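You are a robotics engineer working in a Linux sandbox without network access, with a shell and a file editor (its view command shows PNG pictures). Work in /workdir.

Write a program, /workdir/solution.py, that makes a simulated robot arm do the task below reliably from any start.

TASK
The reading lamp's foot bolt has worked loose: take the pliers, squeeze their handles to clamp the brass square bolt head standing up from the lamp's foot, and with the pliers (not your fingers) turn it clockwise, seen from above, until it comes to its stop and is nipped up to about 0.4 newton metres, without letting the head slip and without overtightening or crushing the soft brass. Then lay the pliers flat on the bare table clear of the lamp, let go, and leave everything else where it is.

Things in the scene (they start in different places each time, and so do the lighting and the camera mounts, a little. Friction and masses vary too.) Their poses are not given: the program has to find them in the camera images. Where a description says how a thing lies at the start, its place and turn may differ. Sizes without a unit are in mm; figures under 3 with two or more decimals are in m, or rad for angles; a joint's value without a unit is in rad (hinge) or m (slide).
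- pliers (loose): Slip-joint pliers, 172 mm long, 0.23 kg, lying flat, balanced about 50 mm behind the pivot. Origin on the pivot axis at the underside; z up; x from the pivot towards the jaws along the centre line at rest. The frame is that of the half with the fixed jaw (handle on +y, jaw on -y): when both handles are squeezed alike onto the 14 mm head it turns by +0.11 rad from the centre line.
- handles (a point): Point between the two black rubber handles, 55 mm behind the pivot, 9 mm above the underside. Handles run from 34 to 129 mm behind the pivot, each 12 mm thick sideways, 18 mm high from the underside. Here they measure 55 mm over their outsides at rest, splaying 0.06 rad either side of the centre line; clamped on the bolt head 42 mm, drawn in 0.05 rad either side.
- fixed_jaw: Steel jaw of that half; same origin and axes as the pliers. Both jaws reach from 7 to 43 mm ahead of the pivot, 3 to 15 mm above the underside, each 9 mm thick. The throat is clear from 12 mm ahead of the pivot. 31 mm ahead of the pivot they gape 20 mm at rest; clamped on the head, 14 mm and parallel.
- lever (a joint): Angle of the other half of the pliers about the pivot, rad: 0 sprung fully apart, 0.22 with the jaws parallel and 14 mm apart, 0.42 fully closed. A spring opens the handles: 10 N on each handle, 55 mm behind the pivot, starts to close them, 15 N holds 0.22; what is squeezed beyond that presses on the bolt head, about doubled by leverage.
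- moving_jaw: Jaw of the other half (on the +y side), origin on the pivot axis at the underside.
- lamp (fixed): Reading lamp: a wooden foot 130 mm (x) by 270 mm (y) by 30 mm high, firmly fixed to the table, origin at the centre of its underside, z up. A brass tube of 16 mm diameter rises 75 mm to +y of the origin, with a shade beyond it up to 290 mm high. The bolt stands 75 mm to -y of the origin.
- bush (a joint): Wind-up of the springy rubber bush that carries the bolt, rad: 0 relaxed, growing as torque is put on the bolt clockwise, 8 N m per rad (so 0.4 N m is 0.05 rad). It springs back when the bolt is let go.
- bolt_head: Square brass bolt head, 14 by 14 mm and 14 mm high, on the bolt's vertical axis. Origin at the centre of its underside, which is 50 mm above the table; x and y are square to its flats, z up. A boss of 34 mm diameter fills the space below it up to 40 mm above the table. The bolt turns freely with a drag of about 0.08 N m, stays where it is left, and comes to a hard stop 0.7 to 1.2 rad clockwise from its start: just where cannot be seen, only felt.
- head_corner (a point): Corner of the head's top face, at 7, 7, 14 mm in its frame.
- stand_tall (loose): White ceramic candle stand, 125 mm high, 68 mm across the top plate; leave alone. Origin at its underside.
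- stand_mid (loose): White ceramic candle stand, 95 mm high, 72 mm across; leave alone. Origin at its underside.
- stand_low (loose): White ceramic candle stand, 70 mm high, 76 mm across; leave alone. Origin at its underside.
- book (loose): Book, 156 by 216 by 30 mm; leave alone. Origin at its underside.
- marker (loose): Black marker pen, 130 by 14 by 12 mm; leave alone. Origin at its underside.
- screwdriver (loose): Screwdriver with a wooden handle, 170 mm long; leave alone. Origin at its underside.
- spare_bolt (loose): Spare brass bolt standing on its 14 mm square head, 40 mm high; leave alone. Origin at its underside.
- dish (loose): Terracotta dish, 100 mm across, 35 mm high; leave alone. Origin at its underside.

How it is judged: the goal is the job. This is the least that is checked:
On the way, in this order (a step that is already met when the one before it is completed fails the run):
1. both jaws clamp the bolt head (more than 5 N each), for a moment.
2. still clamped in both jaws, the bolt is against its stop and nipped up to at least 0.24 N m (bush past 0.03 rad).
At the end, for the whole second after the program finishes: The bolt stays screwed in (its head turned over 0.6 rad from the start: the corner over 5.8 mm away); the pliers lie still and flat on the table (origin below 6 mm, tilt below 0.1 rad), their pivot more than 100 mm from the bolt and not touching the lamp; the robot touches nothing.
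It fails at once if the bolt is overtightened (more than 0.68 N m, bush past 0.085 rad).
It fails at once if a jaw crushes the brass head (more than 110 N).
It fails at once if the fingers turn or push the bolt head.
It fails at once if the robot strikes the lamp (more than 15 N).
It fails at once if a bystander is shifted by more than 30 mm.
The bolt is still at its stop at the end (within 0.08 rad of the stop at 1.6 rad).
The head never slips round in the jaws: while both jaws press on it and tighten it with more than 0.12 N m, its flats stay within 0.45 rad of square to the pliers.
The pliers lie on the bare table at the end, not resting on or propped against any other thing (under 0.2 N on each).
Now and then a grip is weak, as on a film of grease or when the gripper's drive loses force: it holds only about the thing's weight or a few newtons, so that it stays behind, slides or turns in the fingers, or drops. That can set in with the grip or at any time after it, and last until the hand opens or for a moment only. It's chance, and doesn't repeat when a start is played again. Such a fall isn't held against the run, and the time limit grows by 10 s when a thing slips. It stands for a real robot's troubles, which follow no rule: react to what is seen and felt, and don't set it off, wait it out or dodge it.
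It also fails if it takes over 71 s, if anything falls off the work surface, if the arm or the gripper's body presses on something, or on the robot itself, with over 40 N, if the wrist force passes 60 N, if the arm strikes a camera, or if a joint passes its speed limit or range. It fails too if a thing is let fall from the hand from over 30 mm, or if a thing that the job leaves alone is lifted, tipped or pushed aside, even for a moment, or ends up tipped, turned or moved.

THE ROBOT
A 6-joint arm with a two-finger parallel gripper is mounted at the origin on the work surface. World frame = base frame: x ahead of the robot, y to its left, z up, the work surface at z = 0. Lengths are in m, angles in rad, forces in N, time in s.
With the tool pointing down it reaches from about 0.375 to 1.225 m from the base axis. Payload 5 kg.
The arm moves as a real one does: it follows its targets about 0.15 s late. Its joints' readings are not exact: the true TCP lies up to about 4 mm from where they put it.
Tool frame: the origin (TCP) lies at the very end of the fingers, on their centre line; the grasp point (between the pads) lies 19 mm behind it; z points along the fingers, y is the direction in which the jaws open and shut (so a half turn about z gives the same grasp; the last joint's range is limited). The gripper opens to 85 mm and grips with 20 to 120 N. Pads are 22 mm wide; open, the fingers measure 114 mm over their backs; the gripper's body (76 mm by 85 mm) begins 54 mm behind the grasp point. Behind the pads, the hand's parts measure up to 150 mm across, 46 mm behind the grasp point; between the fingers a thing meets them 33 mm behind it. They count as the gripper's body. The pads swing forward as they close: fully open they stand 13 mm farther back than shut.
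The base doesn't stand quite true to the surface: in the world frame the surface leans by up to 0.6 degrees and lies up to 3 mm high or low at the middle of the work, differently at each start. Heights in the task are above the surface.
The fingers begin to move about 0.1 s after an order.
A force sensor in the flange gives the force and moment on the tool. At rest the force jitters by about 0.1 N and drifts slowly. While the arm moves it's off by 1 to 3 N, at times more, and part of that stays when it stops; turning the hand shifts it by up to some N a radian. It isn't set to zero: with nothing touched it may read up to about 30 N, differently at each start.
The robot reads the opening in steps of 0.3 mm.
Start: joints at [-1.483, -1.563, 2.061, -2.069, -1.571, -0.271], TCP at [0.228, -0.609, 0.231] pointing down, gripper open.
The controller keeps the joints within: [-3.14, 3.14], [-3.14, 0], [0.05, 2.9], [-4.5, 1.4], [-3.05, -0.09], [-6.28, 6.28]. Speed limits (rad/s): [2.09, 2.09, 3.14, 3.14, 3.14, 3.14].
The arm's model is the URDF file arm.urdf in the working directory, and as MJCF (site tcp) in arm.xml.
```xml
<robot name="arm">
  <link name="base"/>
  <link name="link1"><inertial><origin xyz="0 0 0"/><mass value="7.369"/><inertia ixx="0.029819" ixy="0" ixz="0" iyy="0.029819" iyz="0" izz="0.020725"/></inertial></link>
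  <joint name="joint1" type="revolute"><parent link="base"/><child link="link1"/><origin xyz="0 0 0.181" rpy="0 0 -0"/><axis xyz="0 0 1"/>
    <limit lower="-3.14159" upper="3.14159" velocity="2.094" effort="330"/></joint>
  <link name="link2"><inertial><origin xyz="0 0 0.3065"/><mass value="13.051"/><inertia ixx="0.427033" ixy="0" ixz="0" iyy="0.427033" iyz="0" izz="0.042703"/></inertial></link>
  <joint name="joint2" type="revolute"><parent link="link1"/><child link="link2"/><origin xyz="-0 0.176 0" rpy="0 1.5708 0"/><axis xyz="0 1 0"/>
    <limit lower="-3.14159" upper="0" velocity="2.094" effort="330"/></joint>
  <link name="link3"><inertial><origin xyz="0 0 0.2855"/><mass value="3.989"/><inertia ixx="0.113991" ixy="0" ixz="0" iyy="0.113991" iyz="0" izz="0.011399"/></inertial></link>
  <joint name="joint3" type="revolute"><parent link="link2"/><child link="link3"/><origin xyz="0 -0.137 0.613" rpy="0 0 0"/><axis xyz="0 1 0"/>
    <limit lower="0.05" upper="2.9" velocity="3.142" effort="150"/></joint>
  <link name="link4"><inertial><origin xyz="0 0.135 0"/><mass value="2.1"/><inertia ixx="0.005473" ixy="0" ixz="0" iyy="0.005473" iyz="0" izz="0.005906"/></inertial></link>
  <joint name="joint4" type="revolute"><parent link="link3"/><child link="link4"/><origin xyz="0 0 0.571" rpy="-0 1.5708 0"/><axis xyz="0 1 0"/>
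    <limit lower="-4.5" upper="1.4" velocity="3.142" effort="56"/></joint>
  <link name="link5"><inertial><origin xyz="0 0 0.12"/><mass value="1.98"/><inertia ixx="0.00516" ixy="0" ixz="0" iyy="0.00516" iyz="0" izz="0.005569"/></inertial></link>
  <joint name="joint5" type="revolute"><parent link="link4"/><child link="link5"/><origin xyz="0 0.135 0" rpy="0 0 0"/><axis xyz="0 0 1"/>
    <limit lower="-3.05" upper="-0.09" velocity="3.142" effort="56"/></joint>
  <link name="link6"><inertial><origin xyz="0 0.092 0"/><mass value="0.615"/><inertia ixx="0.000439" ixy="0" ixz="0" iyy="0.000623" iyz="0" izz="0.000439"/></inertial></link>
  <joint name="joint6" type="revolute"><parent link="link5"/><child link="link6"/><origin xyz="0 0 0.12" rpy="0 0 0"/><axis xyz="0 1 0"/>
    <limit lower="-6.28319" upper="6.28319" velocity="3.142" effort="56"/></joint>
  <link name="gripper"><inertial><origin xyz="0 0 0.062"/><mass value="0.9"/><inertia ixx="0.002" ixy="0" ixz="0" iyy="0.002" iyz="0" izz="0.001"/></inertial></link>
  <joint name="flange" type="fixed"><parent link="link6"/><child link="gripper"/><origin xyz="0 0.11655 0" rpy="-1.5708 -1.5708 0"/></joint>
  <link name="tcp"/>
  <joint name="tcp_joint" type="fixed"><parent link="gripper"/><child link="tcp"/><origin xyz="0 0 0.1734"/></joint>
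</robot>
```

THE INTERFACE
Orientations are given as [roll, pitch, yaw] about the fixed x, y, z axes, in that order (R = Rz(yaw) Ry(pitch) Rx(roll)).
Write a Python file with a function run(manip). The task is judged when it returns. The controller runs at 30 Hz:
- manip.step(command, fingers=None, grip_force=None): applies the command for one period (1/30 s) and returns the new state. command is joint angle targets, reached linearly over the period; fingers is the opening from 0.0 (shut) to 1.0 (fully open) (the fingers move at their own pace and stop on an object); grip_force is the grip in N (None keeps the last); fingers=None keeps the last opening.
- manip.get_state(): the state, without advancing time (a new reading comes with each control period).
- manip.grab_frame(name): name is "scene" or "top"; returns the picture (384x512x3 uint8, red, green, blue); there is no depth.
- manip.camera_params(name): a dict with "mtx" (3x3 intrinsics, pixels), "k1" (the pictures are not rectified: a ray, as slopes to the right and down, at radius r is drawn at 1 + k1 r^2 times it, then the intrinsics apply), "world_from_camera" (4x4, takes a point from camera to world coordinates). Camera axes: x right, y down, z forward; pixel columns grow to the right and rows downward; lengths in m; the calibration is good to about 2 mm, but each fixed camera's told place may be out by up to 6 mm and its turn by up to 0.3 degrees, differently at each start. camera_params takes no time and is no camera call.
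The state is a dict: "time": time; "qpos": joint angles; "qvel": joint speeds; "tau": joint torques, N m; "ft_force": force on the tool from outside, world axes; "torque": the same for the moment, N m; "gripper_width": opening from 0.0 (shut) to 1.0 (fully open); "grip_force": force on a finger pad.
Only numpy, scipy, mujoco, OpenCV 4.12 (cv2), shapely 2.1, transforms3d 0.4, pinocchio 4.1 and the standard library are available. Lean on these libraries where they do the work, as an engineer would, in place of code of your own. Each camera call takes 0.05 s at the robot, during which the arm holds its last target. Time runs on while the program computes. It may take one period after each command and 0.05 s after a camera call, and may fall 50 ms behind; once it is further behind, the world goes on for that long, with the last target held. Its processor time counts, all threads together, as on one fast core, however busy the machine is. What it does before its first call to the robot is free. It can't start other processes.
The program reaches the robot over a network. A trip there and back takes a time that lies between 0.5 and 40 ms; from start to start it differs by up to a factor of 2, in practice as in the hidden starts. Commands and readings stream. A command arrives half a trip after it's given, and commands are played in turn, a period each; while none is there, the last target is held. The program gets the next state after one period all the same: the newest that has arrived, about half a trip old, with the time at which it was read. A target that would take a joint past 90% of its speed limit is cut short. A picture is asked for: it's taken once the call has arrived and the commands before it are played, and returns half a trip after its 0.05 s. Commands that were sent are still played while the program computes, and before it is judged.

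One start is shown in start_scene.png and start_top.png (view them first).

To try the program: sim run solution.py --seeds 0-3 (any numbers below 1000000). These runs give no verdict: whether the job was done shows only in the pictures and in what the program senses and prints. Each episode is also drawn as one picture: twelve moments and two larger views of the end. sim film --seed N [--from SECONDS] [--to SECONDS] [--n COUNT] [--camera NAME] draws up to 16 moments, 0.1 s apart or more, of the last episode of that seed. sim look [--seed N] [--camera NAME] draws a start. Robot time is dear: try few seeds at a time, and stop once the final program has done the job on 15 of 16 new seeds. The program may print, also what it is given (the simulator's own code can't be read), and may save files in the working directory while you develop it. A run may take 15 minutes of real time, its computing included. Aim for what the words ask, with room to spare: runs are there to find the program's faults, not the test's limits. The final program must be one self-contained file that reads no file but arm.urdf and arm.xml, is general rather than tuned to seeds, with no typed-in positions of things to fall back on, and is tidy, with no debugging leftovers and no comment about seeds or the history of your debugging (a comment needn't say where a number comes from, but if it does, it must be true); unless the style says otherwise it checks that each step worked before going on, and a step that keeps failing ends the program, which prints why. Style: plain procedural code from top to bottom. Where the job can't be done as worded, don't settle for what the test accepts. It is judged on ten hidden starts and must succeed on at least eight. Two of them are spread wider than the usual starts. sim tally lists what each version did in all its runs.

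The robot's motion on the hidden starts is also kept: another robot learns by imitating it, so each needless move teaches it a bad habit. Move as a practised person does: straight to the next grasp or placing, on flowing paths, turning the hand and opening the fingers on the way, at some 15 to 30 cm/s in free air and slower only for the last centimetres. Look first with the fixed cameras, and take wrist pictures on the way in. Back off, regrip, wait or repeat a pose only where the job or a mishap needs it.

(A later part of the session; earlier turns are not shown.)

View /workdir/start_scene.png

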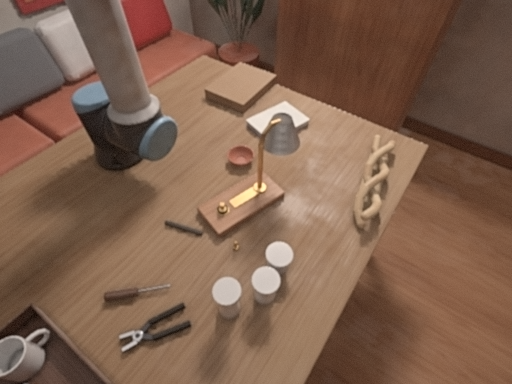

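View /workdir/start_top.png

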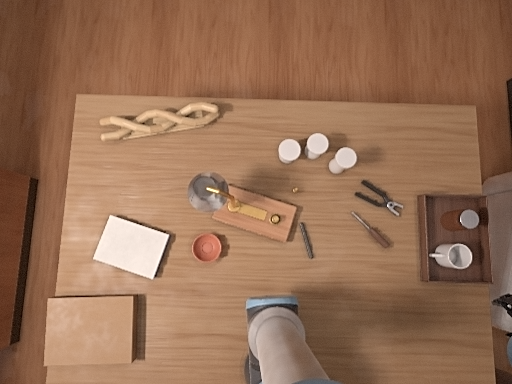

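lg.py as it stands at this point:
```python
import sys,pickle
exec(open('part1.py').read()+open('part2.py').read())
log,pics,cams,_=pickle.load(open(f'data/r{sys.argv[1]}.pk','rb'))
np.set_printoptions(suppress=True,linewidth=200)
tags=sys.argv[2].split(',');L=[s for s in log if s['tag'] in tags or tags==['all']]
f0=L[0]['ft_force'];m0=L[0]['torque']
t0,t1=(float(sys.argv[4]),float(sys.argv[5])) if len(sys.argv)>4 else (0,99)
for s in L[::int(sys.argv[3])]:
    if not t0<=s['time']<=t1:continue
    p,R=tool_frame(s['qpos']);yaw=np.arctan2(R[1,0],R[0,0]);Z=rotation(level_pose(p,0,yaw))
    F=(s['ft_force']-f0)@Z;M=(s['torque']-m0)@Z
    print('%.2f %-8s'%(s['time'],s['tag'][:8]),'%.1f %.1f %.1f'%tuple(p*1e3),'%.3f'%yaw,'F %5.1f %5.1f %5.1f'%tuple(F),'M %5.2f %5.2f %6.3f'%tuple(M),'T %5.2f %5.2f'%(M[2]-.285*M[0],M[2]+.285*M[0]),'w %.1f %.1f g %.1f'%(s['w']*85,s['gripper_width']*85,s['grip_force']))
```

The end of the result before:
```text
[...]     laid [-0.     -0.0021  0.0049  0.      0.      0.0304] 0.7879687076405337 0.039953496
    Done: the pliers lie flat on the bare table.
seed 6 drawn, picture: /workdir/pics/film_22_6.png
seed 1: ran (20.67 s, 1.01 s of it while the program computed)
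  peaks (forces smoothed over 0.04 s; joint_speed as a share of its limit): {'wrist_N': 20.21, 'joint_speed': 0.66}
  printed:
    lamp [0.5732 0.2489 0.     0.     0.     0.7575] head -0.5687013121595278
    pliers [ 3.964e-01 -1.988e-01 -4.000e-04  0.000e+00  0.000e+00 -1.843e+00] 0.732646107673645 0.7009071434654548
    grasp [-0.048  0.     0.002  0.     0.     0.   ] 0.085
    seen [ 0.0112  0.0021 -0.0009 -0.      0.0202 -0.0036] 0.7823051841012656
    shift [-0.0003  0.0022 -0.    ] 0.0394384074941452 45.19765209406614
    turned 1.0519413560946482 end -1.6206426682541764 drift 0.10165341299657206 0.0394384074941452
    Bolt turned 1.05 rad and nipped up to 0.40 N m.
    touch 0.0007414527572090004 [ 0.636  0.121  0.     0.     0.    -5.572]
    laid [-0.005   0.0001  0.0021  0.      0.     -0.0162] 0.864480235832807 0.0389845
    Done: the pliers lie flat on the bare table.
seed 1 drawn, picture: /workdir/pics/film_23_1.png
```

```bash
cd /workdir; python3 lg.py 6 work_bolt,turn_and_yield,lay_down 5 | head -50; python3 lg.py 1 work_bolt,turn_and_yield,lay_down 5 | head -44;  python3 lg.py 0 work_bolt,turn_and_yield,lay_down 5 | head -36
```

View /workdir/pics/film_22_6.png

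```text
8.56 work_bol 564.4 -93.0 53.9 0.835 F   0.0   0.0   0.0 M  0.00  0.00  0.000 T  0.00  0.00 w 52.5 52.6 g 10.1
10.19 turn_and 590.3 -68.4 59.4 0.832 F  -0.6   0.0   0.4 M -0.04 -0.08 -0.030 T -0.02 -0.04 w 51.7 52.6 g 10.1
10.36 turn_and 590.6 -68.1 59.3 0.832 F  -1.0   0.3   0.3 M -0.01  0.01 -0.016 T -0.01 -0.02 w 47.6 50.8 g 11.0
10.53 turn_and 590.8 -68.3 59.5 0.832 F  -1.5  -3.1   0.2 M -0.86  0.16  0.147 T  0.39 -0.10 w 43.6 46.8 g 17.3
10.69 turn_and 591.1 -68.5 59.6 0.832 F  -1.7  -4.4   0.4 M -1.20  0.19  0.219 T  0.56 -0.12 w 39.5 44.5 g 21.0
10.86 turn_and 591.2 -68.7 59.6 0.832 F  -2.5  -3.8   0.5 M -1.02  0.43  0.249 T  0.54 -0.04 w 35.4 43.7 g 27.3
11.03 turn_and 591.3 -68.7 59.5 0.832 F  -0.7  -1.9   0.8 M -0.58 -0.07  0.156 T  0.32 -0.01 w 33.0 41.2 g 37.7
11.19 turn_and 591.4 -68.9 59.5 0.832 F  -0.9  -1.2   1.2 M -0.37  0.00  0.118 T  0.22  0.01 w 33.0 40.7 g 45.5
11.36 turn_and 591.5 -68.9 59.5 0.832 F  -0.7  -0.8   1.3 M -0.23 -0.02  0.097 T  0.16  0.03 w 33.0 40.7 g 45.5
11.53 turn_and 591.2 -68.6 59.5 0.827 F   0.0  -0.7   1.2 M -0.16 -0.11  0.104 T  0.15  0.06 w 33.0 40.7 g 45.5
11.69 turn_and 589.2 -66.8 59.5 0.795 F   0.7  -1.5   1.2 M -0.17 -0.19  0.090 T  0.14  0.04 w 33.0 40.7 g 45.4
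11.86 turn_and 586.4 -64.1 59.5 0.747 F   1.2  -0.8   1.0 M -0.16 -0.36  0.066 T  0.11  0.02 w 33.0 40.7 g 45.3
12.03 turn_and 583.6 -61.0 59.5 0.697 F   2.1  -0.1   0.7 M -0.17 -0.50  0.052 T  0.10  0.00 w 33.0 40.7 g 45.3
12.19 turn_and 581.0 -57.8 59.6 0.648 F   2.3   0.1   0.5 M -0.20 -0.59  0.017 T  0.07 -0.04 w 33.0 40.7 g 45.3
12.36 turn_and 578.5 -54.5 59.6 0.598 F   2.5  -0.4   1.2 M -0.25 -0.60 -0.011 T  0.06 -0.08 w 33.0 40.7 g 45.3
12.53 turn_and 576.2 -51.1 59.6 0.548 F   3.4   0.5   0.4 M -0.25 -0.67 -0.001 T  0.07 -0.07 w 33.0 40.7 g 45.3
12.69 turn_and 574.1 -47.5 59.6 0.498 F   2.2   1.4  -0.0 M -0.23 -0.70 -0.039 T  0.03 -0.11 w 33.0 40.7 g 45.3
12.86 turn_and 572.2 -43.9 59.6 0.448 F   2.9   2.0   0.1 M -0.25 -0.69 -0.074 T -0.00 -0.15 w 33.0 40.7 g 45.3
13.03 turn_and 570.5 -40.1 59.6 0.398 F   3.0   1.6  -0.4 M -0.25 -0.69 -0.072 T -0.00 -0.14 w 33.0 40.7 g 45.3
13.19 turn_and 568.9 -36.3 59.6 0.348 F   3.2   2.6  -0.2 M -0.26 -0.69 -0.071 T  0.00 -0.15 w 33.0 40.7 g 45.3
13.36 turn_and 567.5 -32.4 59.6 0.298 F   2.7   2.6   0.3 M -0.27 -0.67 -0.128 T -0.05 -0.20 w 33.0 40.7 g 45.3
13.53 turn_and 566.4 -28.5 59.6 0.248 F   2.7   3.4   0.1 M -0.27 -0.68 -0.117 T -0.04 -0.19 w 33.0 40.7 g 45.3
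13.69 turn_and 565.4 -24.5 59.6 0.198 F   2.8   3.4   0.1 M -0.26 -0.68 -0.127 T -0.05 -0.20 w 33.0 40.7 g 45.3
13.86 turn_and 564.6 -20.4 59.6 0.148 F   3.0   3.6   0.7 M -0.28 -0.66 -0.132 T -0.05 -0.21 w 33.0 40.7 g 45.3
14.03 turn_and 564.0 -16.3 59.6 0.098 F   2.6   4.5  -0.0 M -0.25 -0.67 -0.162 T -0.09 -0.23 w 33.0 40.7 g 45.3
14.19 turn_and 563.7 -12.2 59.6 0.048 F   2.5   5.3   0.4 M -0.24 -0.67 -0.181 T -0.11 -0.25 w 33.0 40.7 g 45.4
14.36 turn_and 563.5 -8.1 59.6 -0.002 F   2.4   5.1   0.5 M -0.25 -0.66 -0.174 T -0.10 -0.24 w 33.0 40.7 g 45.4
14.53 turn_and 563.6 -4.0 59.6 -0.052 F   1.8   5.7   0.8 M -0.25 -0.64 -0.190 T -0.12 -0.26 w 33.0 40.7 g 45.4
14.69 turn_and 563.8 0.1 59.6 -0.102 F   2.2   5.9   0.6 M -0.27 -0.65 -0.187 T -0.11 -0.26 w 33.0 40.7 g 45.4
14.86 turn_and 564.3 4.2 59.6 -0.152 F   1.3   6.6   0.7 M -0.24 -0.61 -0.222 T -0.15 -0.29 w 33.0 40.7 g 45.4
15.03 turn_and 564.9 8.3 59.6 -0.202 F   0.9   6.6   0.7 M -0.24 -0.64 -0.184 T -0.12 -0.25 w 33.0 40.7 g 45.4
15.19 turn_and 565.8 12.3 59.6 -0.252 F   1.7   7.5   0.2 M -0.24 -0.71 -0.214 T -0.15 -0.28 w 33.0 40.7 g 45.4
15.36 turn_and 566.9 16.2 59.6 -0.302 F   1.1   6.0   0.5 M -0.71 -0.73  0.115 T  0.32 -0.09 w 33.0 40.7 g 45.7
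15.53 turn_and 568.0 20.0 59.6 -0.351 F   0.1   5.6   0.6 M -0.77 -0.53  0.261 T  0.48  0.04 w 33.0 40.7 g 48.3
15.69 turn_and 568.8 22.2 59.6 -0.382 F   0.3   6.8   0.8 M -0.64 -0.57  0.303 T  0.49  0.12 w 33.0 40.7 g 50.5
15.86 turn_and 569.5 23.8 59.6 -0.403 F   0.3   8.0   0.3 M -0.32 -0.52  0.210 T  0.30  0.12 w 33.0 40.7 g 53.2
16.02 turn_and 570.0 25.0 59.6 -0.420 F  -0.4   7.8   0.8 M -0.35 -0.44  0.313 T  0.41  0.21 w 33.0 40.7 g 54.0
16.19 turn_and 570.5 25.9 59.6 -0.433 F  -0.1   8.3   1.0 M -0.20 -0.57  0.255 T  0.31  0.20 w 33.0 40.7 g 55.3
16.36 turn_and 570.8 26.5 59.6 -0.442 F  -0.7   8.5   1.0 M -0.24 -0.45  0.288 T  0.36  0.22 w 33.0 40.7 g 55.7
16.52 turn_and 571.0 26.9 59.7 -0.448 F   0.4   9.2   0.8 M -0.06 -0.66  0.273 T  0.29  0.25 w 33.0 40.7 g 56.5
16.69 work_bol 571.1 26.9 59.7 -0.449 F   0.9   9.4  -0.1 M  0.03 -0.77  0.178 T  0.17  0.19 w 45.9 41.2 g 48.6
16.86 work_bol 571.2 27.0 59.7 -0.449 F   1.1   7.7  -0.4 M -0.48 -0.91 -0.186 T -0.05 -0.32 w 52.5 47.8 g 14.8
17.02 lay_down 570.8 27.0 59.6 -0.450 F   1.2   5.2  -0.4 M -1.00 -0.85 -0.101 T  0.19 -0.39 w 52.5 52.6 g 10.1
17.19 lay_down 561.6 31.5 59.6 -0.449 F   1.7   5.7  -0.4 M -1.00 -0.91 -0.104 T  0.18 -0.39 w 52.5 52.6 g 10.1
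17.36 lay_down 542.6 41.1 59.9 -0.448 F  -1.0   5.9  -0.6 M -1.01 -0.67 -0.105 T  0.18 -0.39 w 52.5 52.6 g 10.2
17.52 lay_down 534.6 45.0 71.2 -0.448 F   0.5   6.0  -1.4 M -0.97 -0.76 -0.110 T  0.17 -0.39 w 52.5 52.6 g 10.1
17.69 lay_down 534.0 41.9 89.0 -0.447 F  -0.4   7.3   0.2 M -0.85 -0.63 -0.183 T  0.06 -0.42 w 52.5 52.6 g 10.1
17.86 lay_down 532.7 21.7 93.5 -0.447 F   0.3   7.7  -0.1 M -0.82 -0.67 -0.223 T  0.01 -0.46 w 52.5 52.6 g 10.2
18.02 lay_down 530.6 -16.5 93.8 -0.448 F  -0.2   6.3  -0.4 M -0.96 -0.75 -0.152 T  0.12 -0.43 w 52.5 52.6 g 10.1
18.19 lay_down 528.2 -59.7 93.9 -0.449 F   0.9   6.1   0.2 M -0.99 -0.76 -0.155 T  0.13 -0.44 w 52.5 52.6 g 10.1
8.06 work_bol 594.8 134.9 49.8 -1.382 F   0.0   0.0   0.0 M  0.00  0.00  0.000 T  0.00  0.00 w 52.5 52.6 g 9.4
9.49 turn_and 592.0 161.3 49.5 -1.378 F   0.4  -0.5  -1.2 M -0.14 -0.09  0.093 T  0.13  0.05 w 51.7 52.6 g 9.5
9.66 turn_and 591.8 161.6 49.4 -1.378 F   1.4  -2.8  -0.7 M -0.76 -0.28  0.283 T  0.50  0.07 w 47.6 50.6 g 11.1
9.82 turn_and 591.4 161.6 49.3 -1.378 F   1.5  -5.2  -0.3 M -1.45 -0.34  0.566 T  0.98  0.15 w 43.6 46.5 g 15.6
9.99 turn_and 590.8 161.4 49.0 -1.378 F   1.9  -8.3  -0.6 M -2.21 -0.46  0.811 T  1.44  0.18 w 39.5 43.0 g 20.4
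10.16 turn_and 590.4 161.3 49.1 -1.378 F   2.4  -6.7  -0.3 M -1.91 -0.53  0.723 T  1.27  0.18 w 35.4 41.2 g 27.2
10.32 turn_and 590.1 161.2 49.2 -1.378 F   2.5  -5.3   0.0 M -1.57 -0.58  0.587 T  1.03  0.14 w 33.0 40.2 g 37.4
10.49 turn_and 589.9 161.0 49.3 -1.378 F   1.8  -3.9   0.0 M -1.20 -0.45  0.486 T  0.83  0.14 w 33.0 39.4 g 45.3
10.66 turn_and 589.7 161.0 49.3 -1.378 F   0.7  -2.4  -0.2 M -0.83 -0.17  0.341 T  0.58  0.10 w 33.0 39.4 g 45.2
10.82 turn_and 589.1 160.8 49.4 -1.384 F  -0.6  -1.3  -0.5 M -0.53  0.08  0.281 T  0.43  0.13 w 33.0 39.4 g 45.2
10.99 turn_and 586.1 160.3 49.4 -1.418 F  -1.3   0.2  -0.8 M -0.16  0.44  0.147 T  0.19  0.10 w 33.0 39.4 g 45.2
11.16 turn_and 581.8 159.8 49.5 -1.466 F  -2.7   0.9  -1.4 M  0.23  0.83  0.038 T -0.03  0.10 w 33.0 39.4 g 45.3
11.32 turn_and 577.8 159.5 49.6 -1.513 F  -4.2   1.4  -1.4 M  0.42  1.08 -0.022 T -0.14  0.10 w 33.0 39.4 g 45.3
11.49 turn_and 573.7 159.4 49.6 -1.559 F  -3.9   1.8  -1.8 M  0.56  1.23 -0.054 T -0.21  0.11 w 33.0 39.4 g 45.3
11.66 turn_and 569.9 159.5 49.6 -1.604 F  -3.6   1.3  -1.6 M  0.62  1.28 -0.066 T -0.24  0.11 w 33.0 39.4 g 45.3
11.82 turn_and 566.2 159.8 49.6 -1.647 F  -4.4   1.1  -1.3 M  0.57  1.42 -0.073 T -0.23  0.09 w 33.0 39.4 g 45.3
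11.99 turn_and 562.5 160.3 49.6 -1.690 F  -3.8   1.5  -1.5 M  0.58  1.37 -0.060 T -0.23  0.11 w 33.0 39.4 g 45.3
12.16 turn_and 558.8 160.9 49.6 -1.734 F  -3.9   1.2  -1.7 M  0.62  1.27 -0.060 T -0.24  0.12 w 33.0 39.4 g 45.4
12.32 turn_and 555.1 161.6 49.6 -1.779 F  -3.1   1.2  -1.4 M  0.64  1.23 -0.062 T -0.24  0.12 w 33.0 39.4 g 45.4
12.49 turn_and 551.3 162.6 49.6 -1.824 F  -3.5   0.4  -0.8 M  0.69  1.26 -0.079 T -0.28  0.12 w 33.0 39.4 g 45.4
12.66 turn_and 547.5 163.8 49.6 -1.870 F  -3.4   0.2  -0.8 M  0.70  1.30 -0.087 T -0.29  0.11 w 33.0 39.4 g 45.4
12.82 turn_and 543.8 165.1 49.6 -1.917 F  -3.4   0.5  -1.2 M  0.72  1.33 -0.065 T -0.27  0.14 w 33.0 39.4 g 45.4
12.99 turn_and 540.2 166.6 49.6 -1.963 F  -2.6   1.0  -1.1 M  0.72  1.32 -0.068 T -0.27  0.14 w 33.0 39.4 g 45.4
13.16 turn_and 536.7 168.2 49.6 -2.008 F  -2.5  -0.4  -1.2 M  0.74  1.34 -0.067 T -0.28  0.14 w 33.0 39.4 g 45.4
13.32 turn_and 533.2 170.0 49.6 -2.054 F  -3.2   0.2  -1.5 M  0.73  1.30 -0.069 T -0.28  0.14 w 33.0 39.4 g 45.4
13.49 turn_and 529.9 171.9 49.6 -2.099 F  -2.2  -0.4  -1.1 M  0.75  1.30 -0.066 T -0.28  0.15 w 33.0 39.4 g 45.4
13.66 turn_and 526.7 174.0 49.6 -2.143 F  -2.3   0.1  -1.0 M  0.75  1.28 -0.065 T -0.28  0.15 w 33.0 39.4 g 45.4
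13.82 turn_and 523.6 176.2 49.6 -2.188 F  -2.2  -0.1  -1.9 M  0.78  1.26 -0.057 T -0.28  0.16 w 33.0 39.4 g 45.4
13.99 turn_and 520.6 178.6 49.6 -2.233 F  -1.7   0.1  -1.0 M  0.77  1.27 -0.062 T -0.28  0.16 w 33.0 39.4 g 45.4
14.16 turn_and 517.6 181.1 49.5 -2.280 F  -1.6  -0.7  -0.4 M  0.77  1.27 -0.075 T -0.29  0.14 w 33.0 39.4 g 45.4
14.32 turn_and 514.7 183.8 49.5 -2.326 F  -1.0  -1.0  -0.8 M  0.78  1.31 -0.057 T -0.28  0.17 w 33.0 39.4 g 45.4
14.49 turn_and 512.0 186.6 49.6 -2.372 F  -1.0  -0.5  -1.1 M  0.96  1.28 -0.035 T -0.31  0.24 w 33.0 39.4 g 45.4
14.66 turn_and 509.7 189.1 49.6 -2.413 F   0.2   0.7  -1.0 M  1.23  1.03  0.031 T -0.32  0.38 w 33.0 39.4 g 45.7
14.82 turn_and 508.9 190.1 49.5 -2.429 F   1.4   0.5  -0.5 M  1.09  0.76  0.136 T -0.17  0.45 w 33.0 39.4 g 46.0
14.99 work_bol 508.9 190.1 49.4 -2.431 F   2.0  -0.7  -0.4 M  0.89  0.55  0.224 T -0.03  0.48 w 43.8 39.4 g 46.1
15.16 work_bol 508.6 190.1 49.2 -2.431 F   4.2  -3.9  -0.6 M  0.01 -0.04  0.116 T  0.11  0.12 w 51.0 46.3 g 13.6
15.32 lay_down 508.4 190.0 49.1 -2.431 F   4.0  -3.5  -1.0 M  0.04 -0.01  0.114 T  0.10  0.12 w 52.5 52.6 g 9.4
15.49 lay_down 502.7 185.1 49.3 -2.431 F   2.9  -3.7  -0.9 M  0.06  0.12  0.113 T  0.10  0.13 w 52.5 52.6 g 9.4
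15.66 lay_down 487.0 172.2 50.5 -2.430 F   4.6  -4.5  -2.2 M  0.06 -0.18  0.129 T  0.11  0.15 w 52.5 52.6 g 9.4
15.82 lay_down 478.7 165.4 64.2 -2.431 F   4.6  -4.3  -2.6 M  0.03 -0.14  0.110 T  0.10  0.12 w 52.5 52.6 g 9.4
15.99 lay_down 479.9 163.3 87.9 -2.430 F   5.0  -4.7  -0.2 M -0.10 -0.09  0.098 T  0.13  0.07 w 52.5 52.6 g 9.4
16.16 lay_down 493.7 153.2 98.4 -2.430 F   4.3  -6.5  -0.2 M -0.18 -0.12  0.121 T  0.17  0.07 w 52.5 52.6 g 9.4
16.32 lay_down 523.5 131.7 99.9 -2.429 F   3.8  -4.9  -0.8 M -0.02 -0.06  0.120 T  0.13  0.11 w 52.5 52.6 g 9.4
16.49 lay_down 557.9 106.7 100.0 -2.428 F   4.4  -4.0  -0.9 M  0.15 -0.03  0.100 T  0.06  0.14 w 52.5 52.6 g 9.4
7.58 work_bol 509.3 86.5 49.9 -0.372 F   0.0   0.0   0.0 M  0.00  0.00  0.000 T  0.00  0.00 w 52.5 52.6 g 9.5
9.14 turn_and 540.4 73.2 49.4 -0.364 F  -0.8  -0.2   0.1 M -0.03 -0.03  0.011 T  0.02  0.00 w 51.7 52.6 g 9.5
9.31 turn_and 540.7 73.1 49.4 -0.364 F  -1.0  -1.3  -0.0 M -0.25  0.05 -0.070 T  0.00 -0.14 w 47.6 50.6 g 10.8
9.47 turn_and 540.5 72.9 49.3 -0.364 F  -1.5  -6.2   0.2 M -1.73  0.24 -0.462 T  0.03 -0.95 w 43.6 46.5 g 16.1
9.64 turn_and 540.3 72.5 49.3 -0.365 F  -1.9  -8.1   0.5 M -2.18  0.39 -0.527 T  0.09 -1.15 w 39.5 43.0 g 21.1
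9.81 turn_and 540.1 72.2 49.2 -0.364 F  -1.6  -5.7   0.4 M -1.48  0.23 -0.329 T  0.09 -0.75 w 35.4 41.7 g 27.3
9.97 turn_and 540.0 71.9 49.3 -0.364 F  -2.5  -3.7   1.1 M -0.90  0.46 -0.174 T  0.08 -0.43 w 33.0 40.4 g 37.6
10.14 turn_and 539.9 71.8 49.3 -0.364 F  -2.8  -2.0   1.4 M -0.50  0.50 -0.077 T  0.06 -0.22 w 33.0 39.7 g 45.4
10.31 turn_and 539.8 71.7 49.4 -0.364 F  -2.1  -1.4   1.0 M -0.28  0.40 -0.020 T  0.06 -0.10 w 33.0 39.7 g 45.4
10.47 turn_and 539.9 72.1 49.4 -0.370 F  -1.7  -0.3   1.0 M -0.08  0.32  0.063 T  0.09  0.04 w 33.0 39.7 g 45.3
10.64 turn_and 541.0 74.6 49.5 -0.404 F  -0.6  -0.1   0.7 M  0.16  0.19  0.131 T  0.09  0.18 w 33.0 39.7 g 45.3
10.81 turn_and 542.6 78.2 49.5 -0.451 F  -0.5   0.9   0.8 M  0.34  0.05  0.182 T  0.09  0.28 w 33.0 39.7 g 45.3
10.97 turn_and 544.5 81.8 49.6 -0.499 F   0.6   1.9   0.3 M  0.48 -0.07  0.200 T  0.06  0.34 w 33.0 39.7 g 45.3
11.14 turn_and 546.6 85.3 49.6 -0.548 F   0.1   2.2   0.6 M  0.56 -0.13  0.218 T  0.06  0.38 w 33.0 39.7 g 45.3
11.31 turn_and 548.9 88.9 49.6 -0.598 F   0.9   2.9   0.3 M  0.62 -0.18  0.253 T  0.08  0.43 w 33.0 39.7 g 45.3
11.47 turn_and 551.3 92.2 49.7 -0.647 F   1.3   3.8  -0.7 M  0.64 -0.21  0.259 T  0.08  0.44 w 33.0 39.7 g 45.3
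11.64 turn_and 553.9 95.4 49.7 -0.695 F   1.4   3.7   1.2 M  0.66 -0.23  0.268 T  0.08  0.46 w 33.0 39.7 g 45.3
11.81 turn_and 556.7 98.6 49.7 -0.745 F   1.7   4.4   0.3 M  0.67 -0.29  0.265 T  0.07  0.46 w 33.0 39.7 g 45.3
11.97 turn_and 559.7 101.6 49.7 -0.794 F   2.4   4.6   0.0 M  0.67 -0.31  0.259 T  0.07  0.45 w 33.0 39.7 g 45.3
12.14 turn_and 562.7 104.4 49.7 -0.843 F   2.3   5.4   0.1 M  0.69 -0.34  0.239 T  0.04  0.44 w 33.0 39.7 g 45.2
12.31 turn_and 566.0 107.1 49.7 -0.893 F   1.9   5.7   0.5 M  0.71 -0.34  0.269 T  0.07  0.47 w 33.0 39.7 g 45.2
12.47 turn_and 569.4 109.7 49.7 -0.943 F   2.0   6.1   0.8 M  0.71 -0.36  0.238 T  0.04  0.44 w 33.0 39.7 g 45.2
12.64 turn_and 572.9 112.0 49.8 -0.992 F   1.9   6.3   0.6 M  0.69 -0.38  0.267 T  0.07  0.46 w 33.0 39.7 g 45.2
12.81 turn_and 576.5 114.2 49.8 -1.042 F   1.9   7.2   0.4 M  0.72 -0.39  0.261 T  0.06  0.47 w 33.0 39.7 g 45.2
12.97 turn_and 580.2 116.2 49.8 -1.091 F   3.0   7.0   0.7 M  0.59 -0.43  0.272 T  0.10  0.44 w 33.0 39.7 g 45.3
13.14 turn_and 583.7 117.9 49.7 -1.138 F   2.7   5.7   0.6 M  0.17 -0.41  0.346 T  0.30  0.40 w 33.0 39.7 g 45.6
13.31 turn_and 585.3 118.7 49.7 -1.159 F   2.7   5.4   0.3 M  0.09 -0.47  0.372 T  0.35  0.40 w 33.0 39.7 g 46.1
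13.47 turn_and 585.8 118.8 49.6 -1.166 F   1.9   4.8   0.6 M  0.06 -0.37  0.401 T  0.38  0.42 w 33.0 39.7 g 46.3
13.64 work_bol 585.9 118.9 49.6 -1.168 F   1.9   5.0   0.4 M  0.04 -0.31  0.401 T  0.39  0.41 w 44.0 39.7 g 46.4
13.81 work_bol 586.0 119.0 49.6 -1.168 F   0.7   5.4   0.2 M  0.13  0.03  0.030 T -0.01  0.07 w 51.1 46.3 g 13.8
13.97 lay_down 585.9 119.1 49.6 -1.168 F   0.7   5.5   0.5 M  0.16  0.02  0.035 T -0.01  0.08 w 52.5 52.6 g 9.6
14.14 lay_down 583.0 125.8 49.6 -1.168 F   1.6   6.6  -0.5 M  0.20 -0.10  0.052 T -0.00  0.11 w 52.5 52.6 g 9.6
14.31 lay_down 574.9 143.6 49.9 -1.167 F  -0.2   6.3  -0.6 M  0.19  0.18  0.028 T -0.03  0.08 w 52.5 52.6 g 9.6
14.47 lay_down 570.4 153.1 61.6 -1.166 F   0.4   6.3  -1.2 M  0.18  0.12  0.033 T -0.02  0.09 w 52.5 52.6 g 9.6
14.64 lay_down 569.1 158.0 84.2 -1.180 F   2.7   6.3   0.4 M  0.19 -0.16  0.047 T -0.01  0.10 w 52.5 52.6 g 9.6
14.81 lay_down 560.4 180.0 92.9 -1.262 F   1.1   7.6   1.4 M  0.21 -0.04  0.042 T -0.02  0.10 w 52.5 52.6 g 9.6
```

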